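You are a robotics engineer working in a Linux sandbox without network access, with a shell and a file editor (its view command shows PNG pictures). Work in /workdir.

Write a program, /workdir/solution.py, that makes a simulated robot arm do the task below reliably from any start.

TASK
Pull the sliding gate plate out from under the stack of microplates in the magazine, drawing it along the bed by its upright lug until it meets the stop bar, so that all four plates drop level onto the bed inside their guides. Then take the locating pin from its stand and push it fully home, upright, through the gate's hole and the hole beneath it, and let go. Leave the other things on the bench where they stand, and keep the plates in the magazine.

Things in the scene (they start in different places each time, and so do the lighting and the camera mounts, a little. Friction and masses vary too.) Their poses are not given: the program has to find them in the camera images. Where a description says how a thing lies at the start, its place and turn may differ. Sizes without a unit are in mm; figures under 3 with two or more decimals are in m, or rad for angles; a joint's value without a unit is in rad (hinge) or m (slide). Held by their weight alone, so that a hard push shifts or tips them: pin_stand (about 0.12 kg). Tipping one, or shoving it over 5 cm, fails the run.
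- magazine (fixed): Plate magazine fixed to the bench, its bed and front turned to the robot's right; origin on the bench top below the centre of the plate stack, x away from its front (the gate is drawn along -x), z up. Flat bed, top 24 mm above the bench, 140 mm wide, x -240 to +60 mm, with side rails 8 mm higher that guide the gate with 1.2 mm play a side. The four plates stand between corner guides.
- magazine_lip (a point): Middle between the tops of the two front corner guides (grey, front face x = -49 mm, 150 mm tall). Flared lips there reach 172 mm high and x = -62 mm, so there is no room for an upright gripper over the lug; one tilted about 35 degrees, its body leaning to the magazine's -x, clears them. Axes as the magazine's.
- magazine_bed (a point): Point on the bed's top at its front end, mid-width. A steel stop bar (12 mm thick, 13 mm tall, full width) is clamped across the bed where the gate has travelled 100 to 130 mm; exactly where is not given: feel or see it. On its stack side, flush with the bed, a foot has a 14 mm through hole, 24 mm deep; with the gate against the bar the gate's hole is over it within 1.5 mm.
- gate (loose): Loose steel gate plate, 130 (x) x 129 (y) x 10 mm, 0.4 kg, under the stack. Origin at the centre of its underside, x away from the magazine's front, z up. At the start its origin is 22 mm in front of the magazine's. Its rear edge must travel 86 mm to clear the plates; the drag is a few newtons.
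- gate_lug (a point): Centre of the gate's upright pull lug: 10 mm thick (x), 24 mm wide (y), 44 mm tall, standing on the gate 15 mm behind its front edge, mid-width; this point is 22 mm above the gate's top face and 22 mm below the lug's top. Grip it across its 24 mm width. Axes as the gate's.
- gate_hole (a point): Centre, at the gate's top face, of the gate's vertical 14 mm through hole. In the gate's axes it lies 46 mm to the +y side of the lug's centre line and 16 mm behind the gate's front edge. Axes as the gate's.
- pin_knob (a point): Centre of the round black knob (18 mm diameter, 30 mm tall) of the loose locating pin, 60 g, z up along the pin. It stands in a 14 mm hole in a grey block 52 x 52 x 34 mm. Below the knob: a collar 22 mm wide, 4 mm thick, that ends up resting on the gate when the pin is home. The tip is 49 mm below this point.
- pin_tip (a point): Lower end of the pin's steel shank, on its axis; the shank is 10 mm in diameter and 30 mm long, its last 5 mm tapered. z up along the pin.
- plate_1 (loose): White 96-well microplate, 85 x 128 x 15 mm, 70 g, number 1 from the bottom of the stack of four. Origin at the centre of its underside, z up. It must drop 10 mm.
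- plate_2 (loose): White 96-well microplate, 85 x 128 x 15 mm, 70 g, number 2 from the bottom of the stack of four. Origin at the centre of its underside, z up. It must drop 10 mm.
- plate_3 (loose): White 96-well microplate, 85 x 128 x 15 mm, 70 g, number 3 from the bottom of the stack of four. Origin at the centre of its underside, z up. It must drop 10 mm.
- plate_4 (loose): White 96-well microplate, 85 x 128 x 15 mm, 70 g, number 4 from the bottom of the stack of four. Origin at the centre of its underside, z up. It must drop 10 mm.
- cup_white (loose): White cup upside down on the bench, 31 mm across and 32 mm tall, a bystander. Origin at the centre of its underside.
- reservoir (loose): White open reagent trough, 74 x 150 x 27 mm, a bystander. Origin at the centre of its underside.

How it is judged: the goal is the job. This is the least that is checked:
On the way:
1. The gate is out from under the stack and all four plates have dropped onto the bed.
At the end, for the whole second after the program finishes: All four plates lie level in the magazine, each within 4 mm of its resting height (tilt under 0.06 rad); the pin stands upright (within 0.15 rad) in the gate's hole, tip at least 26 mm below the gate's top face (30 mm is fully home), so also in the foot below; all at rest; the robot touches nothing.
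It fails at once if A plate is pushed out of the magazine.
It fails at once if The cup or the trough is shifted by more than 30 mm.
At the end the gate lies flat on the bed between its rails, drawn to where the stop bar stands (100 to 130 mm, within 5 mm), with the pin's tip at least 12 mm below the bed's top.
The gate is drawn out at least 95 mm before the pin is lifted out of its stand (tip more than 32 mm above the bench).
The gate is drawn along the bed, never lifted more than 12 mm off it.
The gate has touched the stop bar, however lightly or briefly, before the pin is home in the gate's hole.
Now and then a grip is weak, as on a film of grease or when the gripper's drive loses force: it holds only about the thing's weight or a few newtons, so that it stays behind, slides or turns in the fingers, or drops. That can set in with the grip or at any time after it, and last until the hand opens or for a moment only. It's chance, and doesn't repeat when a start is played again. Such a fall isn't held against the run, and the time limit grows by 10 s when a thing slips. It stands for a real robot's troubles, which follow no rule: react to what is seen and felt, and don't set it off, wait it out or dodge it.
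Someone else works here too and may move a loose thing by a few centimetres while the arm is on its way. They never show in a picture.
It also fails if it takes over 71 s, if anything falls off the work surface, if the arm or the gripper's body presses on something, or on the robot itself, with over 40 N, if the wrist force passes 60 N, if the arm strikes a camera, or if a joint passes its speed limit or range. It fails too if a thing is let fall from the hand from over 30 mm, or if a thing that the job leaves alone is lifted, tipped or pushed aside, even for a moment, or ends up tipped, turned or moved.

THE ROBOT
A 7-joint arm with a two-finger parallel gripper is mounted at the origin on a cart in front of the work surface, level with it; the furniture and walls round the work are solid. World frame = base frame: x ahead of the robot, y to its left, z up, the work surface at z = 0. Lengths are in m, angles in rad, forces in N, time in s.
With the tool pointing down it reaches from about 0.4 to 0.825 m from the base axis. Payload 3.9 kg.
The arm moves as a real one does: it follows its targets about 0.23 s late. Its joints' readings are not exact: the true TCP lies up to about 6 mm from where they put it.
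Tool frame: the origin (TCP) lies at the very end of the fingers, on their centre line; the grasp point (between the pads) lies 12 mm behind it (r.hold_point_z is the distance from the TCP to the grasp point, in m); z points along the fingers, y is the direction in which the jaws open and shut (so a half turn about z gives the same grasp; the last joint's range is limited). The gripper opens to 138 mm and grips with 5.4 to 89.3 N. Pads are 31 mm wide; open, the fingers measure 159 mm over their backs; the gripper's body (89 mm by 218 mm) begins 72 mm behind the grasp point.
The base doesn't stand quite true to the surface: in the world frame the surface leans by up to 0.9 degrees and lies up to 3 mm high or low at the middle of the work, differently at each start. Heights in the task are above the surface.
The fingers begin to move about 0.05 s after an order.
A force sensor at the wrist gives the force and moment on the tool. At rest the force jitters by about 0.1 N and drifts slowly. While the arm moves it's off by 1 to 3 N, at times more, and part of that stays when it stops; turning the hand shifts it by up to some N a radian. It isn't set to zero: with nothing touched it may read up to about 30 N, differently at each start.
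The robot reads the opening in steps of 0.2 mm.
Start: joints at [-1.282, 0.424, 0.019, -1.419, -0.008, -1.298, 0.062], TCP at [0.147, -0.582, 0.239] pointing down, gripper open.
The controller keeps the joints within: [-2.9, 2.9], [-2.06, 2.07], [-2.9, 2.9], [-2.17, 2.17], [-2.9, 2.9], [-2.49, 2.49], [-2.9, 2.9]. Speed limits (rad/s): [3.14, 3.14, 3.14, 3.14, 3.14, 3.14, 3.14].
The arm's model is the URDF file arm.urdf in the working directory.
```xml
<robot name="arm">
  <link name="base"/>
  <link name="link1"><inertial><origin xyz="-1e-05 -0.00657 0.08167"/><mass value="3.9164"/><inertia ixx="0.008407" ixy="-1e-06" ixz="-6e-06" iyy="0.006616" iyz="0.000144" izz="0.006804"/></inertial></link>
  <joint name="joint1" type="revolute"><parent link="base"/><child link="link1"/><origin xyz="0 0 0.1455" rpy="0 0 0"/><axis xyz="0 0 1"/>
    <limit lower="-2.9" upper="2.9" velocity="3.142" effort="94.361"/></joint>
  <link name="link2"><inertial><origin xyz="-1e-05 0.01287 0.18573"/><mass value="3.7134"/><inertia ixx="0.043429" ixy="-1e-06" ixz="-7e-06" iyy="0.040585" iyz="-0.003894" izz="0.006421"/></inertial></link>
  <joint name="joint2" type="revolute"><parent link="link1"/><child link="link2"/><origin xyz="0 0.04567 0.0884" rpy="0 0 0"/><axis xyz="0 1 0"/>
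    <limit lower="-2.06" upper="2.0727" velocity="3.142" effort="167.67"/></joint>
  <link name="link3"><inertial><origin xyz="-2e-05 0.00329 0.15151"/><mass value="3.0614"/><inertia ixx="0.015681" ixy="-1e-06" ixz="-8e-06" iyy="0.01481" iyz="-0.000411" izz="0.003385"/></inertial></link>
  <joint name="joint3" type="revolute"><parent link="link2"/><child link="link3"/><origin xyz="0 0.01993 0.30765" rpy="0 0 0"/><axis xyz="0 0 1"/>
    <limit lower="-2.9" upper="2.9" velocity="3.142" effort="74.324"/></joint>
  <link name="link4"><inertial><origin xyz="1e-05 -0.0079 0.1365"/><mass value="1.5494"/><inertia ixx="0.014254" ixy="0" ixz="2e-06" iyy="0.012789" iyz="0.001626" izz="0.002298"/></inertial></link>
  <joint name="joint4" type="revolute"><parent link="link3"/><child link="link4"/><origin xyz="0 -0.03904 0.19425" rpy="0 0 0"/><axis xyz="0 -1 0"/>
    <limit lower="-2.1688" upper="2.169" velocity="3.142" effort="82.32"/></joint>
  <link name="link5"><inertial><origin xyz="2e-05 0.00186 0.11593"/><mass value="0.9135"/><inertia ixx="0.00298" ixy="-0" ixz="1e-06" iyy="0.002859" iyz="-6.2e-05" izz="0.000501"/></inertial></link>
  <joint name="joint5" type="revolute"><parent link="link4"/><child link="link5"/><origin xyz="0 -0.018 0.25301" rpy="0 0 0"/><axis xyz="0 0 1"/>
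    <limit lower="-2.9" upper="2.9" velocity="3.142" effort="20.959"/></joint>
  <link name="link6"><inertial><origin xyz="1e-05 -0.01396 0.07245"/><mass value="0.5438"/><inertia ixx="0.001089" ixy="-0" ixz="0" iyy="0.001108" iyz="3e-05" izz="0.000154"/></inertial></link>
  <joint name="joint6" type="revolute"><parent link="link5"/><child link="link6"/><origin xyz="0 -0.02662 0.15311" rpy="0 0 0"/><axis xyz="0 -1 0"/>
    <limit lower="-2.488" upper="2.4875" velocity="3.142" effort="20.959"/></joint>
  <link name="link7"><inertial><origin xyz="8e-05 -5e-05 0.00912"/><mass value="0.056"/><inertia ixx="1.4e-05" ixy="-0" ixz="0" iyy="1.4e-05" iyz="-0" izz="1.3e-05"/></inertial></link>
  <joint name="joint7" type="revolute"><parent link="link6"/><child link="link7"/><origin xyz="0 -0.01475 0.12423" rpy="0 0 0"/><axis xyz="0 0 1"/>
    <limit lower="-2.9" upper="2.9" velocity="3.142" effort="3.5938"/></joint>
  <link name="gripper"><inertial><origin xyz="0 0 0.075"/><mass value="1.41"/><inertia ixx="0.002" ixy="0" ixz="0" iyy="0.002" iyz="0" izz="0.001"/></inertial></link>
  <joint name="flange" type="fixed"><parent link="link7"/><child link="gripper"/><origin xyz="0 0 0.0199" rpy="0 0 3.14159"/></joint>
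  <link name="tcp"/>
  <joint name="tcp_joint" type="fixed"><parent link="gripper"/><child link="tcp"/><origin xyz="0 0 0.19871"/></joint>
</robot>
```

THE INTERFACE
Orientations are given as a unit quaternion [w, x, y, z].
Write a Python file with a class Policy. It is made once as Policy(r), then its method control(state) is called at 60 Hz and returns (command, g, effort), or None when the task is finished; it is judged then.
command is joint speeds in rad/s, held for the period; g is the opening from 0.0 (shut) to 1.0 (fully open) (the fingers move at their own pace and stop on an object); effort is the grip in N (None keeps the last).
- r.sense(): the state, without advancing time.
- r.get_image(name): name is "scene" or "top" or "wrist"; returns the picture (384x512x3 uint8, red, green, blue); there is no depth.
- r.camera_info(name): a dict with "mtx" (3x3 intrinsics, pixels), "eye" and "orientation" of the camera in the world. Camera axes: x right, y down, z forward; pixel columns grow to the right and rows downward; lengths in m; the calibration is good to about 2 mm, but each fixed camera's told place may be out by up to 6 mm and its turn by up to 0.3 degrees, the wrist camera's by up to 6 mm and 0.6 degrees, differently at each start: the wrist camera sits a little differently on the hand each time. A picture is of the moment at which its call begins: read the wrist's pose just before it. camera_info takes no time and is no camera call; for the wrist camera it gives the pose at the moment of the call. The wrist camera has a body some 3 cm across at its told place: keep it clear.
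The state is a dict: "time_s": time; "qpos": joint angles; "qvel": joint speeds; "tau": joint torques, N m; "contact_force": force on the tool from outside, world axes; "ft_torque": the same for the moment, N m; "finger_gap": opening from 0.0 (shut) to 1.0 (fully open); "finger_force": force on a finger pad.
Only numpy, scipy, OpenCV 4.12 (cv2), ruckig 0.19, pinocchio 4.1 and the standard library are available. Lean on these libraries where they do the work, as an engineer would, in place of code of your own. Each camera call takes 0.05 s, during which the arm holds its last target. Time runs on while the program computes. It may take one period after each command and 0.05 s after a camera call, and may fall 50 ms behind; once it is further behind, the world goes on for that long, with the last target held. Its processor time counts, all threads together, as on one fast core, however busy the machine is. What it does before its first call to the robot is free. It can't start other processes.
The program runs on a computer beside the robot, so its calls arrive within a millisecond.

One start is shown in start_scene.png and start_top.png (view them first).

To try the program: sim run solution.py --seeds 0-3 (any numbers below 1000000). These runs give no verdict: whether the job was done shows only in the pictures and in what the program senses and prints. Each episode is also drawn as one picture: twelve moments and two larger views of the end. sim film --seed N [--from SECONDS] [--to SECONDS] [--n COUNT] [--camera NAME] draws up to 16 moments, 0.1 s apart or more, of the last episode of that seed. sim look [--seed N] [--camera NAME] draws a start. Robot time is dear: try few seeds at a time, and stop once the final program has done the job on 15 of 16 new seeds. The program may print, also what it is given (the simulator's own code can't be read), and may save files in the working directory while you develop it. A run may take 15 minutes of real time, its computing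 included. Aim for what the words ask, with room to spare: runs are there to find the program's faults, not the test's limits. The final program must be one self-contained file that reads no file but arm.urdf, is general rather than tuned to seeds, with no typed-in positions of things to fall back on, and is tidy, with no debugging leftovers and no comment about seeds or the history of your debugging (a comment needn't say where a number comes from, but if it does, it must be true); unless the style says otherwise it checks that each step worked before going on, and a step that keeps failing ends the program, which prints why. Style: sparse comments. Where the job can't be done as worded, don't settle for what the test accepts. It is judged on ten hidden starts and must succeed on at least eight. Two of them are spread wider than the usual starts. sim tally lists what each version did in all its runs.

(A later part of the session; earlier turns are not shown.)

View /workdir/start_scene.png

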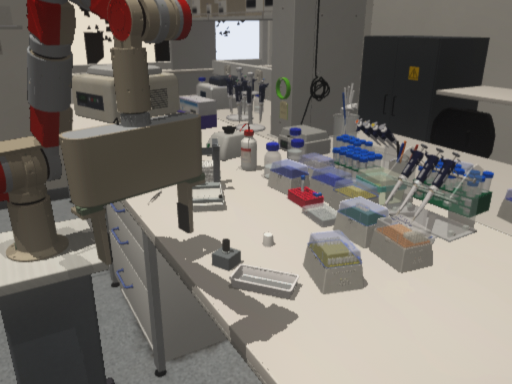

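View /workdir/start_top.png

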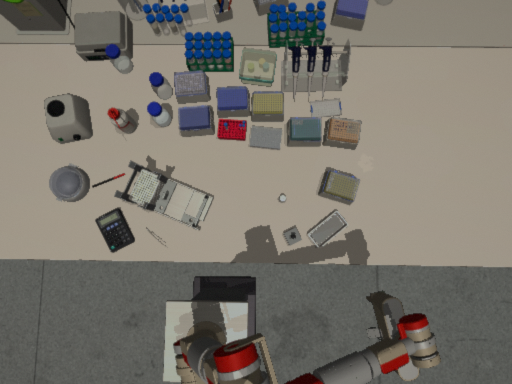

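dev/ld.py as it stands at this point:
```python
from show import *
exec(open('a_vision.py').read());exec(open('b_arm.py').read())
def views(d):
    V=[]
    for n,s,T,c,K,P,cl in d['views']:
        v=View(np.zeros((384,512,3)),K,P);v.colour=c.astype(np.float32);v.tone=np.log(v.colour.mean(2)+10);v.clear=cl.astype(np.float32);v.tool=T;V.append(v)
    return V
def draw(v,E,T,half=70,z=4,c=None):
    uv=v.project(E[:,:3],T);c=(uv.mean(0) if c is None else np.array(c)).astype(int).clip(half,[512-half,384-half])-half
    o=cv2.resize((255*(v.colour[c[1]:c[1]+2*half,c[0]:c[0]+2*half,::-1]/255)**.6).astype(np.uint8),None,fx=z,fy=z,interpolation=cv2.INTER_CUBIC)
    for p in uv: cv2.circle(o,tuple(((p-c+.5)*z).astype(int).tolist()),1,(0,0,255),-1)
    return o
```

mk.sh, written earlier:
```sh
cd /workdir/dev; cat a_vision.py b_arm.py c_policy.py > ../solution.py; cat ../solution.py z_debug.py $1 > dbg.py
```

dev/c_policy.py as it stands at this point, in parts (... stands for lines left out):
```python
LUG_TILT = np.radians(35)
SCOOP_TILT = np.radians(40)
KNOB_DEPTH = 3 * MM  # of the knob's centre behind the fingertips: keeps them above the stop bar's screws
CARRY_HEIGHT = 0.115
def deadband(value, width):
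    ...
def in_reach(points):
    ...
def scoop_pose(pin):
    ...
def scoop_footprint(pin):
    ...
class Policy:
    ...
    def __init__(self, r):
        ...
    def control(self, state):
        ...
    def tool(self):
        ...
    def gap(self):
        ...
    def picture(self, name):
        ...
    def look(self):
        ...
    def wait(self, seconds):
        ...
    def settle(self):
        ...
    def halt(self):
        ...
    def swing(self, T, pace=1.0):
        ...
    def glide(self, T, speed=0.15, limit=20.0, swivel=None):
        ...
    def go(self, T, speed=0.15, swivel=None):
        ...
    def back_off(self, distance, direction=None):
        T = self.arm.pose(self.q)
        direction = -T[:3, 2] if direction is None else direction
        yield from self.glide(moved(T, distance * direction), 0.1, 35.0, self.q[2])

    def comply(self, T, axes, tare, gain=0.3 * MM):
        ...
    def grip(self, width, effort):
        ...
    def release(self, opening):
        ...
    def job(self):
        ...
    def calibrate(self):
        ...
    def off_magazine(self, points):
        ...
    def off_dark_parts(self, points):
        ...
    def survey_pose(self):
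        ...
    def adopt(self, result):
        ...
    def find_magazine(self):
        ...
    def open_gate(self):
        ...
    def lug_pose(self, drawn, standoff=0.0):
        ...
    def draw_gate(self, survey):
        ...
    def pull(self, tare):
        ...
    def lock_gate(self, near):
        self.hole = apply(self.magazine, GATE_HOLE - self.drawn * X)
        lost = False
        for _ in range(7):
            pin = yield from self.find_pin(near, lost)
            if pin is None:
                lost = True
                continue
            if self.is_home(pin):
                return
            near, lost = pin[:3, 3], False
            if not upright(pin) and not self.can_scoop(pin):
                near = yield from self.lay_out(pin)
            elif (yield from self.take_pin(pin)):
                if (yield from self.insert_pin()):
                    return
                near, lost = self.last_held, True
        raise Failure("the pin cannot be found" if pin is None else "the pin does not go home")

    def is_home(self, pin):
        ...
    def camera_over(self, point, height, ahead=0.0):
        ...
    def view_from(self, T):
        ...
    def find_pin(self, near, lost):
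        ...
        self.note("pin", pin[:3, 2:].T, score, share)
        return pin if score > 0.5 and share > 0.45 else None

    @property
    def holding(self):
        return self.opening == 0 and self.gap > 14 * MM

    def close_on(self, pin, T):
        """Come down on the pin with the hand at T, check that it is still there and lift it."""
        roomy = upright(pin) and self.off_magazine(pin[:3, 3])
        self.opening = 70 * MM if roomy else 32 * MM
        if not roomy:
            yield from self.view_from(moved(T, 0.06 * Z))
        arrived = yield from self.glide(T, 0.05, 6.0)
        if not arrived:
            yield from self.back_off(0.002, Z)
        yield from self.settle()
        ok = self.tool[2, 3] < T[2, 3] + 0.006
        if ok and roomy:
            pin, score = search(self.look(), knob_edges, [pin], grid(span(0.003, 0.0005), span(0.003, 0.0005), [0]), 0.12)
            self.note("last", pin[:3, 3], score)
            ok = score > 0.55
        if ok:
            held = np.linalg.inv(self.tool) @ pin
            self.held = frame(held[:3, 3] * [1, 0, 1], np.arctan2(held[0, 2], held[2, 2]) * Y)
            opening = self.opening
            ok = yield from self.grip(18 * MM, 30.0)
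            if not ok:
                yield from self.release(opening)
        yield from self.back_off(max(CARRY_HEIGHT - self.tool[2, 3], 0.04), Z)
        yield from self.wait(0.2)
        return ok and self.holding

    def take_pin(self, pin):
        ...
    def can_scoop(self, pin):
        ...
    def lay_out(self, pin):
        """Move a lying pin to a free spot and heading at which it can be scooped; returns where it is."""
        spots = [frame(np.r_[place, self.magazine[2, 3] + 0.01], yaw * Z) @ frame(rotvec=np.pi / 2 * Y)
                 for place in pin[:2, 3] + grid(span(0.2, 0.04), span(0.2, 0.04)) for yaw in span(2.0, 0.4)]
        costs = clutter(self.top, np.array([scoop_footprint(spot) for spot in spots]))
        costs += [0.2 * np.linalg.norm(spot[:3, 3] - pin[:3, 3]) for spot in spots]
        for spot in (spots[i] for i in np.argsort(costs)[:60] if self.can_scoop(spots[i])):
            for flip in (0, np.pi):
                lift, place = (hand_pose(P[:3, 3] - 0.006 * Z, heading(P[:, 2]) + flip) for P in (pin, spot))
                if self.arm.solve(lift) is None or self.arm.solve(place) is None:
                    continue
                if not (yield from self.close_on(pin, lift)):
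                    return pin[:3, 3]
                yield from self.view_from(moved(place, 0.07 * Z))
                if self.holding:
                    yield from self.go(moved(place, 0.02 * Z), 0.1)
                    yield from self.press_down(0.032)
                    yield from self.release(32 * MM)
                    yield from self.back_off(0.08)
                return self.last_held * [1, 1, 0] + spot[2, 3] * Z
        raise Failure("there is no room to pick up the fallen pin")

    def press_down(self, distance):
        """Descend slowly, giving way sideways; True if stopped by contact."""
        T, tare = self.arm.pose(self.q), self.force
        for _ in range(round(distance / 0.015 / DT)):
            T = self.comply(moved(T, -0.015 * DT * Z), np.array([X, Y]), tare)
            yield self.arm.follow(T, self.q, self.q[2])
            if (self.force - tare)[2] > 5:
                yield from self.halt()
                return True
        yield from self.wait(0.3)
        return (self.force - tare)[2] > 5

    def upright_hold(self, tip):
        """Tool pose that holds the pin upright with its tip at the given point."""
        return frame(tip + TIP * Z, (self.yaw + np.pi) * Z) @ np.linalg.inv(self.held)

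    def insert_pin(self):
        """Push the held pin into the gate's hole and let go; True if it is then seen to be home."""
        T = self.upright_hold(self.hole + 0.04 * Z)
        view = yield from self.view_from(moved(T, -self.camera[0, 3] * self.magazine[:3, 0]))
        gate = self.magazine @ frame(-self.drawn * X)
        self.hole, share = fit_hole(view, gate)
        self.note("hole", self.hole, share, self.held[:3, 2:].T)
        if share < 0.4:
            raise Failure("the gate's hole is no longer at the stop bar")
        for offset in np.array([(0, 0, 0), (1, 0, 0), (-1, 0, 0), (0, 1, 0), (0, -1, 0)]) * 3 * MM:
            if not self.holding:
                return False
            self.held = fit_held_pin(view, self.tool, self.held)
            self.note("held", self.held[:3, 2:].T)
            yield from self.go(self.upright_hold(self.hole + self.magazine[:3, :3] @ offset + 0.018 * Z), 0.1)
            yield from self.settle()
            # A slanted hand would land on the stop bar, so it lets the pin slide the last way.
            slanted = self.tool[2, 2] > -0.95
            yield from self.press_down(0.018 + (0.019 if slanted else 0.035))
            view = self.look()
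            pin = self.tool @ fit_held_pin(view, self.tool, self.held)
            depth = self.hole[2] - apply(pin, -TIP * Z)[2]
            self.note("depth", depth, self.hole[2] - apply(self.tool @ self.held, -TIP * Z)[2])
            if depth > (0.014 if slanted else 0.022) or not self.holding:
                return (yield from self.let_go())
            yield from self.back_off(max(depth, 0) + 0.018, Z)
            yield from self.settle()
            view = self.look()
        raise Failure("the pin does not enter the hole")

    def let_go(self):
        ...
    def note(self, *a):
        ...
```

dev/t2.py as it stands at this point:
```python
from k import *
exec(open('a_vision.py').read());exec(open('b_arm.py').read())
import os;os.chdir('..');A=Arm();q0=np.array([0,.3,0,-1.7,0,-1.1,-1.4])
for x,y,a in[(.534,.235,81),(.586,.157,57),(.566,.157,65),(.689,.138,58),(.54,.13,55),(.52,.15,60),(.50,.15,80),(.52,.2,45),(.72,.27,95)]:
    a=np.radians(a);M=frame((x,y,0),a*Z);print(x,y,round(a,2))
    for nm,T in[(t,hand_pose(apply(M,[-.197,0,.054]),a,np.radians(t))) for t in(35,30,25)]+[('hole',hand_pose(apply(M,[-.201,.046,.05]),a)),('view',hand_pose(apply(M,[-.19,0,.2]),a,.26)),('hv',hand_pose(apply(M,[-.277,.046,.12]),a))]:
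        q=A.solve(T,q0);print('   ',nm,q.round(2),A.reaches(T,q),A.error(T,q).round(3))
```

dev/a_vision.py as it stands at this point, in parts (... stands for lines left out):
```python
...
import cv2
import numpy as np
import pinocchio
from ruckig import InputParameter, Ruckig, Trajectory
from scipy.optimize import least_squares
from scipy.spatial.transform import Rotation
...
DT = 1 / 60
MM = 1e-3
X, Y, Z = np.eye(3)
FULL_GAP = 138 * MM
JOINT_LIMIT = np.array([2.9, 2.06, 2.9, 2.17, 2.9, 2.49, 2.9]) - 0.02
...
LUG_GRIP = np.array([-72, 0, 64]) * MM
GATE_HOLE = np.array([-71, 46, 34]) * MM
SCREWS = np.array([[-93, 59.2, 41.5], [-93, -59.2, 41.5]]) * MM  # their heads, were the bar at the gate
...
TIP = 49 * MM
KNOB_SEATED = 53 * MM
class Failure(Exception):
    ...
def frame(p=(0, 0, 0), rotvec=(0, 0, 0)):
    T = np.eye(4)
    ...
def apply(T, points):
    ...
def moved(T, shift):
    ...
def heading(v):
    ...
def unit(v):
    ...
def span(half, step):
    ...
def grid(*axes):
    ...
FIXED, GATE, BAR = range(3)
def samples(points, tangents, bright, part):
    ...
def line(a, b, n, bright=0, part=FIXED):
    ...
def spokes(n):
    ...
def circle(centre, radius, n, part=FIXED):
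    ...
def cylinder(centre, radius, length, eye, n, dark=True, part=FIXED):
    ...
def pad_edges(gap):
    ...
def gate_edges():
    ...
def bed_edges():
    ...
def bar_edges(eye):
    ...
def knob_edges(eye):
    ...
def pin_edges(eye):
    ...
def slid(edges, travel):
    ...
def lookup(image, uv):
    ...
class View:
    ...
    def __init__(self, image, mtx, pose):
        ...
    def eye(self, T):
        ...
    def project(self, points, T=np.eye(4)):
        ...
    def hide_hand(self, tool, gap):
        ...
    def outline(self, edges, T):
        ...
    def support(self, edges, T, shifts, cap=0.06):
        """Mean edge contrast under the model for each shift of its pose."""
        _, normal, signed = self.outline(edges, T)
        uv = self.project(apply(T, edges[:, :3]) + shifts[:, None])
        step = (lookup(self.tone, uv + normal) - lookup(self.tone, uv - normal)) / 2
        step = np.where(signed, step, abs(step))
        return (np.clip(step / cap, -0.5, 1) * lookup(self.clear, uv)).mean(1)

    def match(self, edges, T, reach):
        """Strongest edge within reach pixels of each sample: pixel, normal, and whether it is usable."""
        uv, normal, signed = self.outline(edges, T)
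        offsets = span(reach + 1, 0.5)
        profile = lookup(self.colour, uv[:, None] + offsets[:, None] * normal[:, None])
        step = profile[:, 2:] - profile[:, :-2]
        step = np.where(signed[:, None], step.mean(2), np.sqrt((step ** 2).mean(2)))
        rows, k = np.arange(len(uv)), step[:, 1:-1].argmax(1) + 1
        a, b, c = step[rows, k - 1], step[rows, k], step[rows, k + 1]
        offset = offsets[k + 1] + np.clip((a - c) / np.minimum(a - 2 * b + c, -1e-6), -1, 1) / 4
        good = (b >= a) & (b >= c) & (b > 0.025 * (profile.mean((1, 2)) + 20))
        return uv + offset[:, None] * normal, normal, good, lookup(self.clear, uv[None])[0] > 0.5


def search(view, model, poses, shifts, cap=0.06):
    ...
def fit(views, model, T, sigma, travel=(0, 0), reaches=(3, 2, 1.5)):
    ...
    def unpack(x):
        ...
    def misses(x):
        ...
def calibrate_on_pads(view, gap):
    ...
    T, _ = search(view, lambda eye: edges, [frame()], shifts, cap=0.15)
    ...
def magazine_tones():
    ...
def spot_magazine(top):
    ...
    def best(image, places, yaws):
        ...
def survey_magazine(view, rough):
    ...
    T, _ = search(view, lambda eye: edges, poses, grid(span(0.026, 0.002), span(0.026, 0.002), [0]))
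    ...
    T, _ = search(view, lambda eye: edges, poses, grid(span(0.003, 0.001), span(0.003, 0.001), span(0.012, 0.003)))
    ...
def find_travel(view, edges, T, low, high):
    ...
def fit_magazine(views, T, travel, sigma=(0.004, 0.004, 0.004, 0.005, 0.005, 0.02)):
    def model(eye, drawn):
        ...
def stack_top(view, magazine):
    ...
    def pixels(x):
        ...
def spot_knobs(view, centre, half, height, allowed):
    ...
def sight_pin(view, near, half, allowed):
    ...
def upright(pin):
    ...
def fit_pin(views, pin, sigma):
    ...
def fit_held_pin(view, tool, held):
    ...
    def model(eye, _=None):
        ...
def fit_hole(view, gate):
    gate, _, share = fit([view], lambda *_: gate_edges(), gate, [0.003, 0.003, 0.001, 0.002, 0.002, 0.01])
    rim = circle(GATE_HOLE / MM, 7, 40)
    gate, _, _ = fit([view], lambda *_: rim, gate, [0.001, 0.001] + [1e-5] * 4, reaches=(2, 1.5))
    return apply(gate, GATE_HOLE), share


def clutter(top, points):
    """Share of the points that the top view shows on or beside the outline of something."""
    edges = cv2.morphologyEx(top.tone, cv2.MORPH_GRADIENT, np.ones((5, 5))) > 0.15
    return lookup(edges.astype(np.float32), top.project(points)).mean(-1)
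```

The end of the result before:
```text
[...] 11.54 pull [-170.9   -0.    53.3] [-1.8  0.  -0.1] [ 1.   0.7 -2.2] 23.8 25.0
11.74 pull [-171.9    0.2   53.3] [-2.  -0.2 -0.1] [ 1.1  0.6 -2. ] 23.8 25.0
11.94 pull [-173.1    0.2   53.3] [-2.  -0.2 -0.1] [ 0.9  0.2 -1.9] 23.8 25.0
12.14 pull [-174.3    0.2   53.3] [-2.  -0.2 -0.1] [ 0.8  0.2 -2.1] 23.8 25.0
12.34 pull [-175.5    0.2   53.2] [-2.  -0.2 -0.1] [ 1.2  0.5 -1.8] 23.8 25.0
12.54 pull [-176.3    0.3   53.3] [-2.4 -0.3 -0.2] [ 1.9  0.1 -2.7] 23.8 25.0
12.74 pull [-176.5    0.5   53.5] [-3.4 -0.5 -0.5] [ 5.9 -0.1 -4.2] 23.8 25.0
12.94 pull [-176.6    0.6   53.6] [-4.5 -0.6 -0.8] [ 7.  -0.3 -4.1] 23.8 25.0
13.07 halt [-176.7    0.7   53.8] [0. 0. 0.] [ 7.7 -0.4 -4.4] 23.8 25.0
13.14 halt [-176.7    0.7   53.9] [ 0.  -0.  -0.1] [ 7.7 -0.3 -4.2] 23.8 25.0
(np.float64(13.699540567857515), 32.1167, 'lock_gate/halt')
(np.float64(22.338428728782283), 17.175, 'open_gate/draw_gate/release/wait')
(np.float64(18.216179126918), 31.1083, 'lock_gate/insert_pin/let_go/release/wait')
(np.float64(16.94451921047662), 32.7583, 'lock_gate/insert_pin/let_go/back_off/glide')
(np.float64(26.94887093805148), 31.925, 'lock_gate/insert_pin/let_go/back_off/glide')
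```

```bash
cd /workdir/dev; python3 -c "
from ld import *
d=load(-1);d['log']=[l for l in d['log'] if 26.5<l[0]['time_s']<32.2];trace(d,['insert'],7)
d=load(-1);d['log']=[l for l in d['log'] if 21<l[0]['time_s']<24];trace(d,['close_on'],7)"
```

```text
26.51 wait [-186.4   49.2   99.5] [ 7.1 -1.2 -2.6] [0. 0. 0.] 17.3 30.0
26.62 wait [-180.7   49.9   98.1] [ 1.4 -1.9 -1.1] [ 0.9 -0.   0.1] 17.3 30.0
26.74 wait [-180.    48.9   97.4] [ 0.7 -0.9 -0.4] [ 0.  -0.5 -0.4] 17.3 30.0
26.86 wait [-179.7   48.4   97.1] [ 0.4 -0.4 -0.2] [-0.2 -0.5 -0. ] 17.3 30.0
26.93 settle [-179.6   48.2   97.1] [ 0.3 -0.3 -0.1] [ 0.  -0.2  0. ] 17.3 30.0
26.98 settle [-179.5   48.1   97. ] [ 0.2 -0.2 -0.1] [-0.1 -0.2 -0.2] 17.3 30.0
26.99 press_down [-179.5   48.1   97. ] [ 0.1 -0.1 -0.3] [-0.2 -0.1  0. ] 17.3 30.0
27.09 press_down [-179.4   48.1   96.9] [ 0.1 -0.1 -1.7] [-0.2 -0.2  0.1] 17.3 30.0
27.21 press_down [-179.1   47.7   96.4] [-0.2  0.3 -2.9] [ 0.2 -0.5  0.2] 17.3 30.0
27.32 press_down [-178.6   47.1   95.5] [-0.8  0.9 -3.8] [ 0.1 -0.4  0.3] 17.3 30.0
27.44 press_down [-177.8   46.3   94.5] [-1.5  1.7 -4.5] [-0.2 -0.2 -0.2] 17.3 30.0
27.56 press_down [-177.1   45.4   93.4] [-2.2  2.5 -5.2] [-0.2 -0.3  0.1] 17.3 30.0
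27.68 press_down [-176.9   45.4   91.5] [-2.4  2.6 -5. ] [-0.2 -0.4  0. ] 17.3 30.0
27.79 press_down [-178.3   47.2   89. ] [-0.9  0.8 -4.3] [-0.2 -0.3 -0.4] 17.3 30.0
27.91 press_down [-178.6   47.5   86.9] [-0.7  0.5 -4. ] [ 0.1 -0.4  0.2] 17.3 30.0
28.02 press_down [-178.8   47.8   85. ] [-0.4  0.2 -3.8] [-0.2 -0.3 -0.3] 17.3 30.0
28.14 press_down [-178.9   47.9   83.1] [-0.3  0.1 -3.7] [ 0.  -0.4 -0.2] 17.3 30.0
28.26 press_down [-178.9   48.    81.3] [-0.2 -0.  -3.6] [-0.3 -0.5 -0.3] 17.3 30.0
28.38 press_down [-179.    48.    79.6] [-0.2 -0.1 -3.6] [-0.3 -0.7 -0.1] 17.3 30.0
28.49 press_down [-179.    48.    77.8] [-0.2 -0.1 -3.6] [-0.3 -0.6 -0.1] 17.3 30.0
28.61 press_down [-178.9   48.    76. ] [-0.1 -0.1 -3.6] [-0.2 -0.2  0.1] 17.3 30.0
28.73 press_down [-178.9   48.    74.3] [-0.1 -0.1 -3.6] [-0.4 -0.6  0.2] 17.3 30.0
28.84 press_down [-178.9   48.    72.5] [-0.1 -0.1 -3.6] [-0.1 -0.5 -0.1] 17.3 30.0
28.96 press_down [-178.9   48.    70.8] [-0.1 -0.1 -3.6] [-0.1 -0.1  0.1] 17.3 30.0
29.07 press_down [-178.9   48.    69. ] [-0.1 -0.1 -3.6] [ 0.1 -0.5  0. ] 17.3 30.0
29.19 press_down [-178.9   48.    67.3] [-0.1 -0.1 -3.6] [-0.2 -0.3  0. ] 17.3 30.0
29.31 press_down [-178.8   48.    65.5] [-0.1 -0.1 -3.6] [-0.5 -0.8 -0. ] 17.3 30.0
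29.43 press_down [-178.8   48.    63.8] [-0.1 -0.1 -3.6] [ 0.  -0.5 -0.2] 17.3 30.0
29.54 press_down [-178.8   48.    62. ] [-0.1 -0.1 -3.6] [-0.1 -0.5 -0.2] 17.3 30.0
29.66 press_down [-178.8   47.9   60.3] [-0.1 -0.  -3.6] [-0.2 -0.6 -0.4] 17.3 30.0
29.77 press_down [-178.8   47.9   58.5] [-0.1 -0.  -3.6] [-0.5 -0.7 -0. ] 17.3 30.0
29.89 press_down [-178.8   47.9   56.8] [-0.1 -0.1 -3.6] [-0.5 -0.9  0.2] 17.3 30.0
30.01 press_down [-178.7   47.9   55. ] [-0.1 -0.1 -3.6] [-0.4 -0.7  0.4] 17.3 30.0
30.12 press_down [-178.7   47.9   53.3] [-0.1 -0.1 -3.6] [-0.3 -0.4 -0.3] 17.3 30.0
30.24 press_down [-178.7   47.9   51.5] [-0.1 -0.  -3.6] [ 0.4 -0.7 -0.1] 17.3 30.0
30.36 press_down [-178.7   47.9   49.8] [-0.1 -0.1 -3.6] [ 0.5 -0.2 -0.3] 17.3 30.0
30.48 press_down [-178.7   47.9   48. ] [-0.1 -0.1 -3.6] [ 0.1 -0.5 -0.5] 17.3 30.0
30.52 wait [-178.5   47.7   47.7] [-0.2  0.1 -3.7] [-0.2 -0.1  5.2] 17.3 30.0
30.59 wait [-178.5   47.6   47.6] [-0.2  0.2 -3.6] [-1.2  1.9 14.2] 17.3 30.0
30.71 wait [-178.4   47.6   47.5] [-0.3  0.3 -3.5] [-2.8  3.2 21.9] 17.3 30.1
30.82 wait [-178.4   47.6   47.4] [-0.3  0.3 -3.4] [-3.2  4.  25. ] 17.3 30.1
30.99 wait [-176.2   45.9   44.5] [-2.5  2.  -0.6] [ 1.5 -0.7 -2.7] 25.0 0.0
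31.11 wait [-178.    47.6   44. ] [-0.7  0.2 -0. ] [ 0.3 -0.6 -0.7] 29.5 0.0
31.23 wait [-177.9   47.4   43.9] [-0.8  0.5  0.1] [ 0.2 -0.7  0.5] 29.9 0.0
31.27 glide [-177.9   47.4   43.9] [-0.8  0.5  0.2] [-0.1 -0.6  0.3] 29.9 0.0
31.34 glide [-178.2   47.6   43.8] [-0.6  0.2  1.8] [-0.  -0.7  0.4] 29.9 0.0
31.46 glide [-178.7   48.2   43.8] [-0.2 -0.3  8.7] [-0.1 -0.5  0.4] 29.9 0.0
31.57 glide [-180.7   50.4   44.1] [ 1.7 -2.5 18.9] [-0.2 -0.6 -0.9] 29.9 0.0
31.69 glide [-183.    52.7   49.7] [ 3.8 -4.8 25.2] [-0.9  0.6 -0. ] 29.9 0.0
31.81 glide [-181.2   50.7   61. ] [ 1.9 -2.7 25.3] [-0.1 -0.   0.2] 29.9 0.0
31.93 glide [-180.1   49.3   73.1] [ 0.6 -1.3 21.8] [-0.5 -0.5 -0.1] 29.9 0.0
32.04 glide [-179.6   48.6   83.9] [ 0.  -0.6 15. ] [ 0.1 -0.7  0.8] 29.9 0.0
32.08 wait [-179.5   48.5   86.6] [-0.1 -0.5 12.4] [-0.4 -0.6  0.5] 29.9 0.0
32.16 wait [-179.4   48.3   91.8] [-0.2 -0.3  7.2] [ 0.3 -0.2  0. ] 33.2 0.0
21.01 glide [-392.6 -255.5   57.9] [ -0.3  -0.  -10.7] [0. 0. 0.] 70.0 0.0
21.12 glide [-392.5 -255.5   52.5] [-0.3 -0.  -7.7] [0.2 0.2 0.3] 70.0 0.0
21.19 wait [-392.4 -255.6   50. ] [-0.3  0.  -5.5] [ 0.3 -0.1  0.1] 70.0 0.0
21.24 wait [-392.4 -255.6   48.5] [-0.4  0.  -3.9] [ 0.2 -0.2  0.4] 70.0 0.0
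21.36 wait [-391.7 -255.6   46.2] [-1.1  0.1 -1.7] [0.4 0.1 0.1] 70.0 0.0
21.48 wait [-391.6 -255.7   45.3] [-1.1  0.1 -0.7] [ 0.2 -0.6  0.4] 70.0 0.0
21.59 wait [-391.5 -255.7   44.9] [-1.3  0.2 -0.3] [ 0.3 -0.2  0.6] 70.0 0.0
21.64 settle [-391.6 -255.7   44.8] [-1.2  0.2 -0.2] [ 0.1 -0.2  0.2] 70.0 0.0
21.71 grip [-391.5 -255.7   44.7] [-0.8  0.1 -0.1] [ 0.4 -0.2  0.6] 70.0 0.0
21.88 grip [-391.5 -255.7   44.6] [-0.8  0.1  0. ] [ 0.3 -0.2  0.4] 60.7 0.0
21.99 grip [-391.6 -255.7   44.5] [-0.7  0.1  0.1] [ 0.2 -0.1  0.6] 31.6 0.0
22.11 grip [-391.6 -255.7   44.5] [-0.8  0.1  0.1] [ 0.5 -0.3  0.8] 17.3 30.0
22.23 grip [-391.5 -255.7   44.5] [-0.8  0.1  0.1] [ 0.5 -0.3  0.8] 17.3 30.0
22.34 grip [-391.5 -255.7   44.5] [-0.8  0.1  0.1] [ 0.4 -0.4  0.6] 17.3 30.0
22.36 glide [-391.6 -255.7   44.5] [-0.8  0.1  0.1] [ 0.5 -0.3  0.8] 17.3 30.0
22.46 glide [-391.5 -255.7   44.5] [-0.8  0.1  3. ] [ 0.4 -0.2  0.8] 17.3 30.0
22.57 glide [-391.5 -255.7   44.5] [-0.9  0.1 10.8] [ 0.4 -0.3  0.8] 17.3 30.0
22.69 glide [-391.7 -255.1   44.5] [-1.  -0.4 21.7] [ 0.3 -0.8  0.1] 17.3 30.0
22.81 glide [-392.4 -249.7   48.4] [-0.4 -5.8 30.2] [-0.1  0.9 -1.4] 17.3 30.0
22.93 glide [-392.4 -251.6   61.8] [-0.6 -3.8 29.2] [-0.3 -0.9 -0.9] 17.3 30.0
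23.04 glide [-392.2 -254.2   76. ] [-0.9 -1.2 25.6] [ 0.5 -0.3 -0.2] 17.3 30.0
23.16 glide [-392.2 -255.1   88.7] [-1.  -0.4 20. ] [ 0.4 -0.3 -0.3] 17.3 30.0
23.27 wait [-392.2 -255.4   99. ] [-0.9  0.  11.9] [ 0.7 -0.5 -0. ] 17.3 30.0
23.39 wait [-392.3 -255.6  105.5] [-0.8  0.1  5.4] [-0.1 -0.6 -0.2] 17.3 30.0
```

```bash
cd /workdir/dev; python3 - <<'E'
s=open('c_policy.py').read()
a=s.index('    def press_down');b=s.index('    def upright_hold')
s=s[:a]+'''    def press_down(self, distance):
        """Descend slowly, giving way sideways, until contact or for the distance."""
        T, tare, floor = self.arm.pose(self.q), self.force, self.tool[2, 3] - distance
        while self.tool[2, 3] > floor and T[2, 3] > floor - 0.015 and (self.force - tare)[2] < 5:
            speed = np.clip(T[2, 3] - floor, 0.009, 0.017)
            T = self.comply(moved(T, -speed * DT * Z), np.array([X, Y]), tare)
            yield self.arm.follow(T, self.q, self.q[2])
        yield from self.halt()

'''+s[b:]
s=s.replace('''        T = self.arm.pose(self.q)
        direction = -T[:3, 2] if direction is None else direction
        yield from self.glide(moved(T, distance * direction), 0.1, 35.0, self.q[2])
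''','''        """Retreat, slowly at first: the joints stick as they reverse and throw the hand sideways."""
        T = self.arm.pose(self.q)
        direction = -T[:3, 2] if direction is None else direction
        yield from self.glide(moved(T, min(distance, 0.008) * direction), 0.015, 35.0, self.q[2])
        if distance > 0.008:
            yield from self.glide(moved(T, distance * direction), 0.1, 35.0, self.q[2])
''')
s=s.replace("(0.019 if slanted else 0.035)","(0.019 if slanted else 0.036)")
open('c_policy.py','w').write(s)
E
cat > z_drop.py <<'E'

_Q = Policy
class Policy(_Q):
    t0 = None
    def control(self, state):
        out = super().control(state)
        if out is None: return out
        if self.t0 is None and 'insert_pin' in self.log[-1][2]: self.t0 = state['time_s'] + np.random.default_rng(int(self.magazine[0,3]*1e5)).uniform(.3, 1.6)
        if self.t0 is not None and 0 < state['time_s'] - self.t0 < .3: return out[0], 22 / 138, out[2]
        return out
E
sh mk.sh z_drop.py; cd ..; sim run dev/dbg.py --seeds 6-7; cd dev; python3 -c "
from ld import *
for k,o in((-1,'m'),(-2,'m2')): d=load(k);sheet(d,range(8,24),f'/workdir/{o}.png')"
```

View /workdir/m.png

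View /workdir/m2.png

```text
seed 6: ran (30.9 s, 1.05 s of it while the program computed)
  peaks (forces smoothed over 0.04 s; joint_speed as a share of its limit): {'wrist_N': 9.39, 'joint_speed': 0.48}
  printed:
    3.1 mag [0.567  0.1621 0.0016] [0.0013 0.001  1.1384] [-0.0017  0.0977] 0.83
    5.0 mag [ 0.5674  0.1619 -0.0027] [0.0015 0.0099 1.1374] [-0.0007  0.0982] 0.72
    15.7 mag [ 0.567   0.1621 -0.0014] [0.0024 0.0106 1.1384] [0.0988 0.0988] 0.75
    15.7 drop [ 0.0889 -0.0021] 0.009953042415712404 -0.0025167111924029803
    17.6 first [[ 0.     0.     1.   ]
     [ 0.477 -0.186  0.053]]
    18.8 pin [[ 0.0014  0.0002  1.    ]
     [ 0.4774 -0.1854  0.0531]] 1.0 1.0
    20.5 last [ 0.4774 -0.1859  0.0531] 1.0
    24.4 hole [0.4535 0.0281 0.0336] 0.9342105263157895 [[ 0.0005  0.     -1.    ]
     [-0.0011  0.     -0.0029]]
    27.9 first [[-0.342   0.9397  0.    ]
     [ 0.4372 -0.0656  0.025 ]]
    29.3 pin [[-0.3477  0.9373  0.0223]
     [ 0.4373 -0.0677  0.0123]] 1.0 0.7619047619047619
    Traceback (most recent call last):
      File "/workdir/dev/dbg.py", line 948, in control
        out = super().control(state)
      File "/workdir/dev/dbg.py", line 520, in control
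        speed = (next(self.steps) - self.q) / DT
                 ~~~~^^^^^^^^^^^^
      File "/workdir/dev/dbg.py", line 650, in job
        yield from self.lock_gate(knobs[0][1])
      File "/workdir/dev/dbg.py", line 768, in lock_gate
        near = yield from self.lay_out(pin)
               ^^^^^^^^^^^^^^^^^^^^^^^^^^^^
      File "/workdir/dev/dbg.py", line 860, in lay_out
        for spot in (spots[i] for i in np.argsort(costs)[:60] if self.can_scoop(spots[i])):
                    ^^^^^^^^^^^^^^^^^^^^^^^^^^^^^^^^^^^^^^^^^^^^^^^^^^^^^^^^^^^^^^^^^^^^^^
      File "/workdir/dev/dbg.py", line 860, in <genexpr>
        for spot in (spots[i] for i in np.argsort(costs)[:60] if self.can_scoop(spots[i])):
                                                                 ~~~~~~~~~~~~~~^^^^^^^^^^
      File "/workdir/dev/dbg.py", line 851, in can_scoop
        return (self.off_magazine(scoop_footprint(pin)).mean() > 0.97 and clutter(self.top, scoop_footprint(pin)) < 0.12
                                                                          ~~~~~~~^^^^^^^^^^^^^^^^^^^^^^^^^^^^^^^^
      File "/workdir/dev/dbg.py", line 416, in clutter
        return lookup(edges.astype(np.float32), top.project(points)).mean(-1)
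               ~~~~~~^^^^^^^^^^^^^^^^^^^^^^^^^^^^^^^^^^^^^^^^^^^^^^^
      File "/workdir/dev/dbg.py", line 168, in lookup
        return cv2.remap(image, uv.astype(np.float32), None, cv2.INTER_LINEAR, borderMode=cv2.BORDER_REPLICATE)
               ~~~~~~~~~^^^^^^^^^^^^^^^^^^^^^^^^^^^^^^^^^^^^^^^^^^^^^^^^^^^^^^^^^^^^^^^^^^^^^^^^^^^^^^^^^^^^^^^
    cv2.error: OpenCV(4.12.0) /io/opencv/modules/imgproc/src/imgwarp.cpp:1821: error: (-215:Assertion failed) ((map1.type() == CV_32FC2 || map1.type() == CV_16SC2) && map2.empty()) || (map1.type() == CV_32FC1 && map2.type() == CV_32FC1) in function 'remap'
    
seed 7: ran (38.83 s, 1.77 s of it while the program computed)
  peaks (forces smoothed over 0.04 s; joint_speed as a share of its limit): {'wrist_N': 8.8, 'joint_speed': 0.49}
  printed:
    3.6 mag [0.6101 0.1632 0.0048] [0.0012 0.0052 1.0685] [-0.0023  0.1161] 0.76
    5.6 mag [0.6097 0.1632 0.0015] [-0.0007  0.0117  1.0701] [-0.0022  0.1165] 0.69
    17.2 mag [0.6097 0.1626 0.0021] [-0.0002  0.0116  1.0701] [0.1166 0.1159] 0.75
    17.2 drop [ 0.0888 -0.0161] 0.009935728665548163 0.003432146202357697
    18.8 first [[ 0.     0.     1.   ]
     [ 0.483 -0.182  0.053]]
    20.2 pin [[-0.0001 -0.0001  1.    ]
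     [ 0.483  -0.1821  0.0511]] 1.0 1.0
    21.9 last [ 0.4825 -0.1826  0.0511] 1.0
    25.6 first [[ 0.      0.      1.    ]
     [ 0.482  -0.1821  0.0511]]
    26.9 pin [[-0.0001 -0.0004  1.    ]
     [ 0.482  -0.1818  0.0511]] 1.0 0.9782608695652174
    28.6 last [ 0.4815 -0.1823  0.0511] 1.0
    32.6 hole [0.4793 0.0222 0.0377] 0.6578947368421053 [[-0.0009  0.     -1.    ]
     [ 0.0001 -0.     -0.003 ]]
    36.0 first [[ 0.5     0.866   0.    ]
     [ 0.4582 -0.0257  0.025 ]]
    37.3 pin [[ 0.4971  0.8676  0.013 ]
     [ 0.4588 -0.0249  0.0184]] 1.0 0.7906976744186046
    Traceback (most recent call last):
      File "/workdir/dev/dbg.py", line 948, in control
        out = super().control(state)
      File "/workdir/dev/dbg.py", line 520, in control
        speed = (next(self.steps) - self.q) / DT
                 ~~~~^^^^^^^^^^^^
      File "/workdir/dev/dbg.py", line 650, in job
        yield from self.lock_gate(knobs[0][1])
      File "/workdir/dev/dbg.py", line 768, in lock_gate
        near = yield from self.lay_out(pin)
               ^^^^^^^^^^^^^^^^^^^^^^^^^^^^
      File "/workdir/dev/dbg.py", line 860, in lay_out
        for spot in (spots[i] for i in np.argsort(costs)[:60] if self.can_scoop(spots[i])):
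                    ^^^^^^^^^^^^^^^^^^^^^^^^^^^^^^^^^^^^^^^^^^^^^^^^^^^^^^^^^^^^^^^^^^^^^^
      File "/workdir/dev/dbg.py", line 860, in <genexpr>
        for spot in (spots[i] for i in np.argsort(costs)[:60] if self.can_scoop(spots[i])):
                                                                 ~~~~~~~~~~~~~~^^^^^^^^^^
      File "/workdir/dev/dbg.py", line 851, in can_scoop
        return (self.off_magazine(scoop_footprint(pin)).mean() > 0.97 and clutter(self.top, scoop_footprint(pin)) < 0.12
                                                                          ~~~~~~~^^^^^^^^^^^^^^^^^^^^^^^^^^^^^^^^
      File "/workdir/dev/dbg.py", line 416, in clutter
        return lookup(edges.astype(np.float32), top.project(points)).mean(-1)
               ~~~~~~^^^^^^^^^^^^^^^^^^^^^^^^^^^^^^^^^^^^^^^^^^^^^^^
      File "/workdir/dev/dbg.py", line 168, in lookup
        return cv2.remap(image, uv.astype(np.float32), None, cv2.INTER_LINEAR, borderMode=cv2.BORDER_REPLICATE)
               ~~~~~~~~~^^^^^^^^^^^^^^^^^^^^^^^^^^^^^^^^^^^^^^^^^^^^^^^^^^^^^^^^^^^^^^^^^^^^^^^^^^^^^^^^^^^^^^^
    cv2.error: OpenCV(4.12.0) /io/opencv/modules/imgproc/src/imgwarp.cpp:1821: error: (-215:Assertion failed) ((map1.type() == CV_32FC2 || map1.type() == CV_16SC2) && map2.empty()) || (map1.type() == CV_32FC1 && map2.type() == CV_32FC1) in function 'remap'
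    
seed 6 drawn, picture: /workdir/pics/film_17_6.png
seed 7 drawn, picture: /workdir/pics/film_17_7.png
2 run
```

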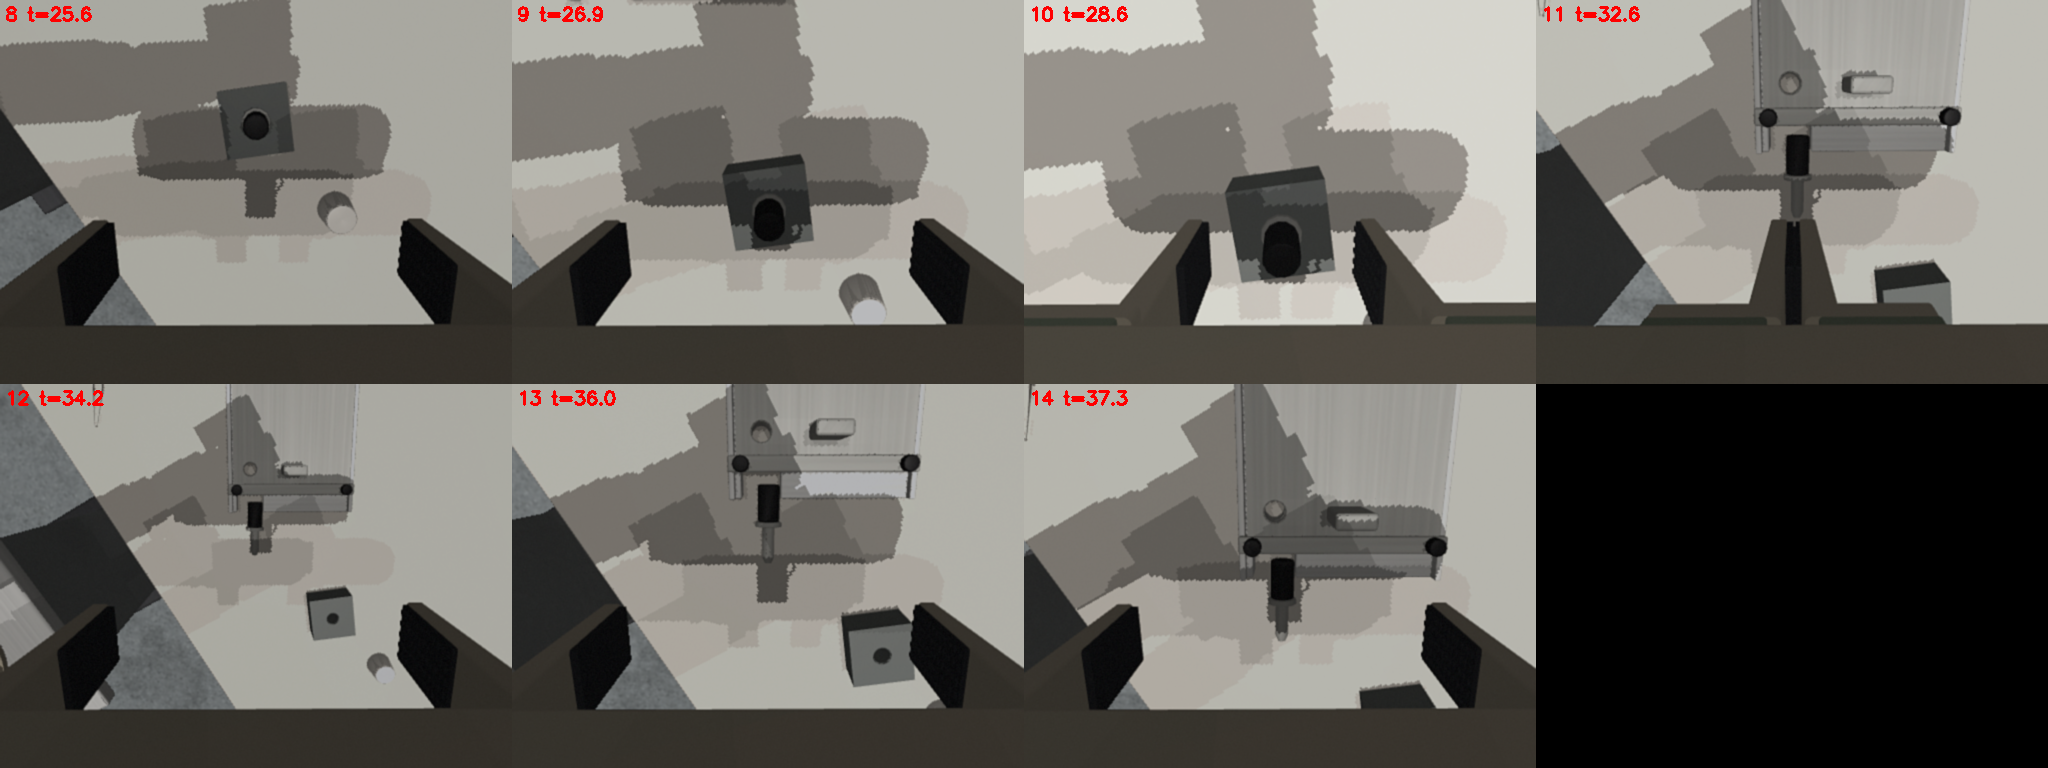

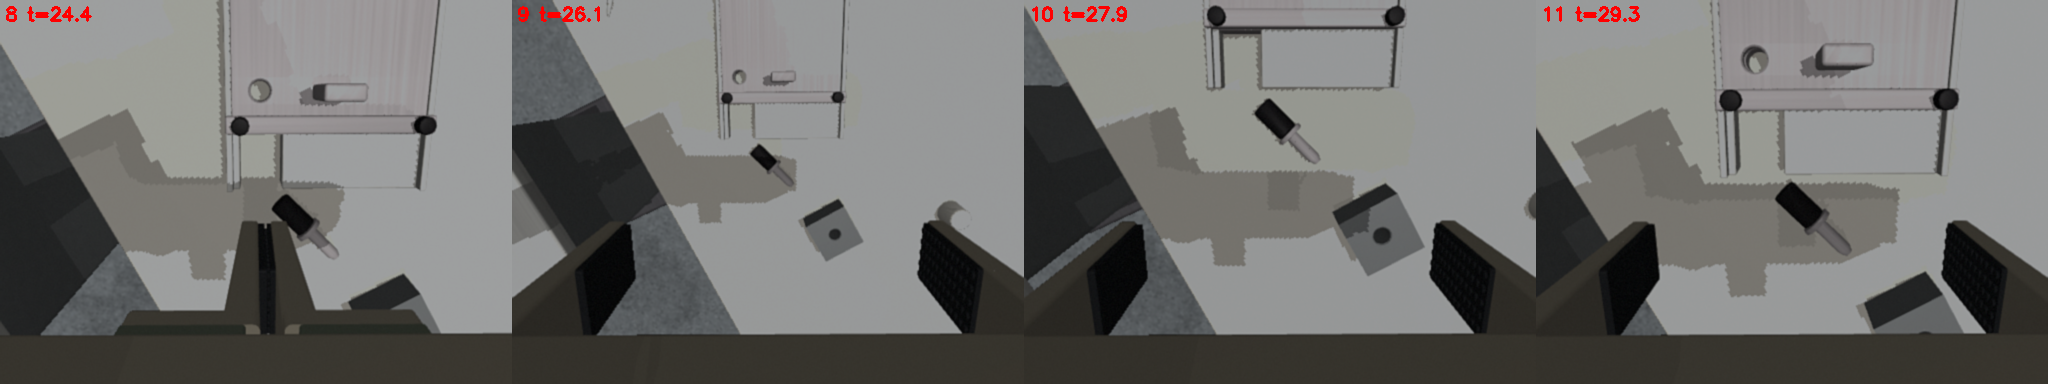

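```bash
cd /workdir/dev; python3 - <<'E'
s=open('a_vision.py').read()
s=s.replace('''    return cv2.remap(image, uv.astype(np.float32), None, cv2.INTER_LINEAR, borderMode=cv2.BORDER_REPLICATE)
''','''    values = cv2.remap(image, uv.reshape(-1, *uv.shape[-2:]).astype(np.float32), None, cv2.INTER_LINEAR,
                       borderMode=cv2.BORDER_REPLICATE)
    return values.reshape(uv.shape[:-1] + image.shape[2:])
''').replace("lookup(self.clear, uv[None])[0]","lookup(self.clear, uv)")
s=s.replace('''def clutter(top, points):
    """Share of the points that the top view shows on or beside the outline of something."""
''','''def clutter(top, points):
    """Share of the points that the top view shows on or beside the outline of something."""
''')
open('a_vision.py','w').write(s)
s=open('c_policy.py').read()
s=s.replace("self.gap > 14 * MM","self.gap > 6 * MM")
s=s.replace("def close_on(self, pin, T):","def close_on(self, pin, T, width=18 * MM):").replace("self.grip(18 * MM, 30.0)","self.grip(width, 30.0)").replace("70 * MM if roomy else 32 * MM","70 * MM if roomy else width + 14 * MM")
s=s.replace('''        for spot in (spots[i]''','''        x, y, z = apply(np.linalg.inv(self.magazine), pin[:3, 3])
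        in_slot = x > -0.255 and abs(y) < 0.07 and z < 0.028
        along, width = (-36 * MM, 10 * MM) if in_slot else (0, 18 * MM)
        for spot in (spots[i]''')
s=s.replace('''lift, place = (hand_pose(P[:3, 3] - 0.006 * Z, heading(P[:, 2]) + flip) for P in (pin, spot))''','''lift, place = (hand_pose(apply(P, along * Z) - 0.006 * Z, heading(P[:, 2]) + flip) for P in (pin, spot))''')
s=s.replace("self.close_on(pin, lift)","self.close_on(pin, lift, width)")
open('c_policy.py','w').write(s)
E
sh mk.sh z_drop.py; python3 -c "
from ld import *
I=[]
for k,ids,p,u in((-2,(10,11),(.4373,-.0677,.0123),(-.3477,.9373)),(-1,(13,14),(.4588,-.0249,.0184),(.497,.8676))):
  d=load(k);V=views(d);P=frame(p,heading(u)*Z)@frame(rotvec=np.pi/2*Y)
  P,s=fit_pin([V[i] for i in ids],P,[.005]*3+[.04]*3);print(P[:3,2:].T,s,d['mag'][2,3])
  I+=[draw(V[i],pin_edges(V[i].eye(P)),P,60,4) for i in ids]
cv2.imwrite('../m.png',np.hstack(I))
"; cd ..;  sim run dev/dbg.py --seeds 6-7
```

View /workdir/m.png

```text
[[-0.3529  0.9356 -0.0115]
 [ 0.4373 -0.068   0.012 ]] 0.7559055118110236 -0.0014181289433723475
[[ 0.4973  0.8669  0.0348]
 [ 0.4587 -0.0251  0.0177]] 0.7890625 0.002124704760063517
seed 6: ran (40.35 s, 1.52 s of it while the program computed)
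  peaks (forces smoothed over 0.04 s; joint_speed as a share of its limit): {'wrist_N': 9.44, 'joint_speed': 0.48}
  printed:
    3.1 mag [ 0.5674  0.1626 -0.0015] [-0.0011  0.0042  1.1393] [-0.0014  0.0989] 0.83
    5.0 mag [ 0.5674  0.162  -0.0031] [0.0008 0.0126 1.1377] [-0.0005  0.0986] 0.71
    15.8 mag [ 0.5669  0.1622 -0.0016] [0.0016 0.013  1.1386] [0.0991 0.0989] 0.81
    15.8 drop [ 0.0921 -0.002 ] 0.010083707583693202 0.001942857972445027
    17.7 first [[ 0.     0.     1.   ]
     [ 0.477 -0.185  0.053]]
    18.9 pin [[ 0.0016  0.0003  1.    ]
     [ 0.4774 -0.1853  0.0532]] 1.0 1.0
    20.6 last [ 0.4774 -0.1858  0.0532] 1.0
    24.6 hole [0.4535 0.0281 0.0339] 0.8421052631578947 [[ 0.0008  0.     -1.    ]
     [-0.001   0.     -0.003 ]]
    24.6 held [[ 0.0053  0.0002 -1.    ]
     [-0.0001 -0.0003  0.0215]]
    30.4 depth 0.0582040242967691 0.036793628268336306
    32.9 final [ 0.0017 -0.001  -0.015 ] 0.27266508
    36.7 first [[-0.9848  0.1736  0.    ]
     [ 0.3447 -0.029   0.025 ]]
    38.4 pin [[-0.9855  0.1435 -0.0901]
     [ 0.3458 -0.0296  0.0194]] 0.9785718 0.7408759124087592
    Giving up: there is no room to pick up the fallen pin
seed 7: ran (70.51 s, 1.39 s of it while the program computed)
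  peaks (forces smoothed over 0.04 s; joint_speed as a share of its limit): {'wrist_N': 9.8, 'joint_speed': 0.49}
  printed:
    3.2 mag [0.6101 0.1632 0.0046] [0.0015 0.0056 1.0685] [-0.0022  0.1161] 0.77
    5.1 mag [0.6097 0.1632 0.0014] [-0.001   0.0122  1.0703] [-0.0021  0.1165] 0.68
    16.5 mag [0.6095 0.1625 0.0021] [-0.0009  0.0122  1.07  ] [0.1164 0.1157] 0.73
    16.5 drop [ 0.0888 -0.0175] 0.009777243156767729 -0.0007617871442956656
    18.1 first [[ 0.     0.     1.   ]
     [ 0.483 -0.182  0.053]]
    19.4 pin [[-0.0002 -0.0002  1.    ]
     [ 0.4829 -0.1821  0.0511]] 1.0 0.9895833333333334
    21.2 last [ 0.4824 -0.1826  0.0511] 1.0
    25.1 hole [0.4793 0.0224 0.0377] 0.6842105263157895 [[-0.0005  0.     -1.    ]
     [-0.0002 -0.     -0.003 ]]
    25.1 held [[ 0.1018  0.     -0.9948]
     [ 0.0008 -0.     -0.0219]]
    30.4 depth 0.02938609298976786 0.02938609298976786
    32.9 final [-0.0018  0.0009 -0.004 ] 0.1753283
    36.4 first [[-0.766   0.6428  0.    ]
     [ 0.3895  0.0053  0.025 ]]
    37.9 pin [[-0.7176  0.6929  0.0699]
     [ 0.3902  0.0044  0.015 ]] 0.86953384 0.7658730158730159
    55.5 first [[-0.     -1.      0.    ]
     [ 0.5906 -0.1566  0.0121]]
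    56.9 pin [[-0.0318 -0.9995 -0.009 ]
     [ 0.5904 -0.1576  0.0088]] 1.0 0.7854545454545454
    69.0 hole [0.477  0.02   0.0382] 0.3142857142857143 [[ 0.7722  0.     -0.6353]
     [ 0.0063 -0.     -0.0013]]
    Giving up: the gate's hole is no longer at the stop bar
seed 6 drawn, picture: /workdir/pics/film_19_6.png
seed 7 drawn, picture: /workdir/pics/film_19_7.png
2 run
```

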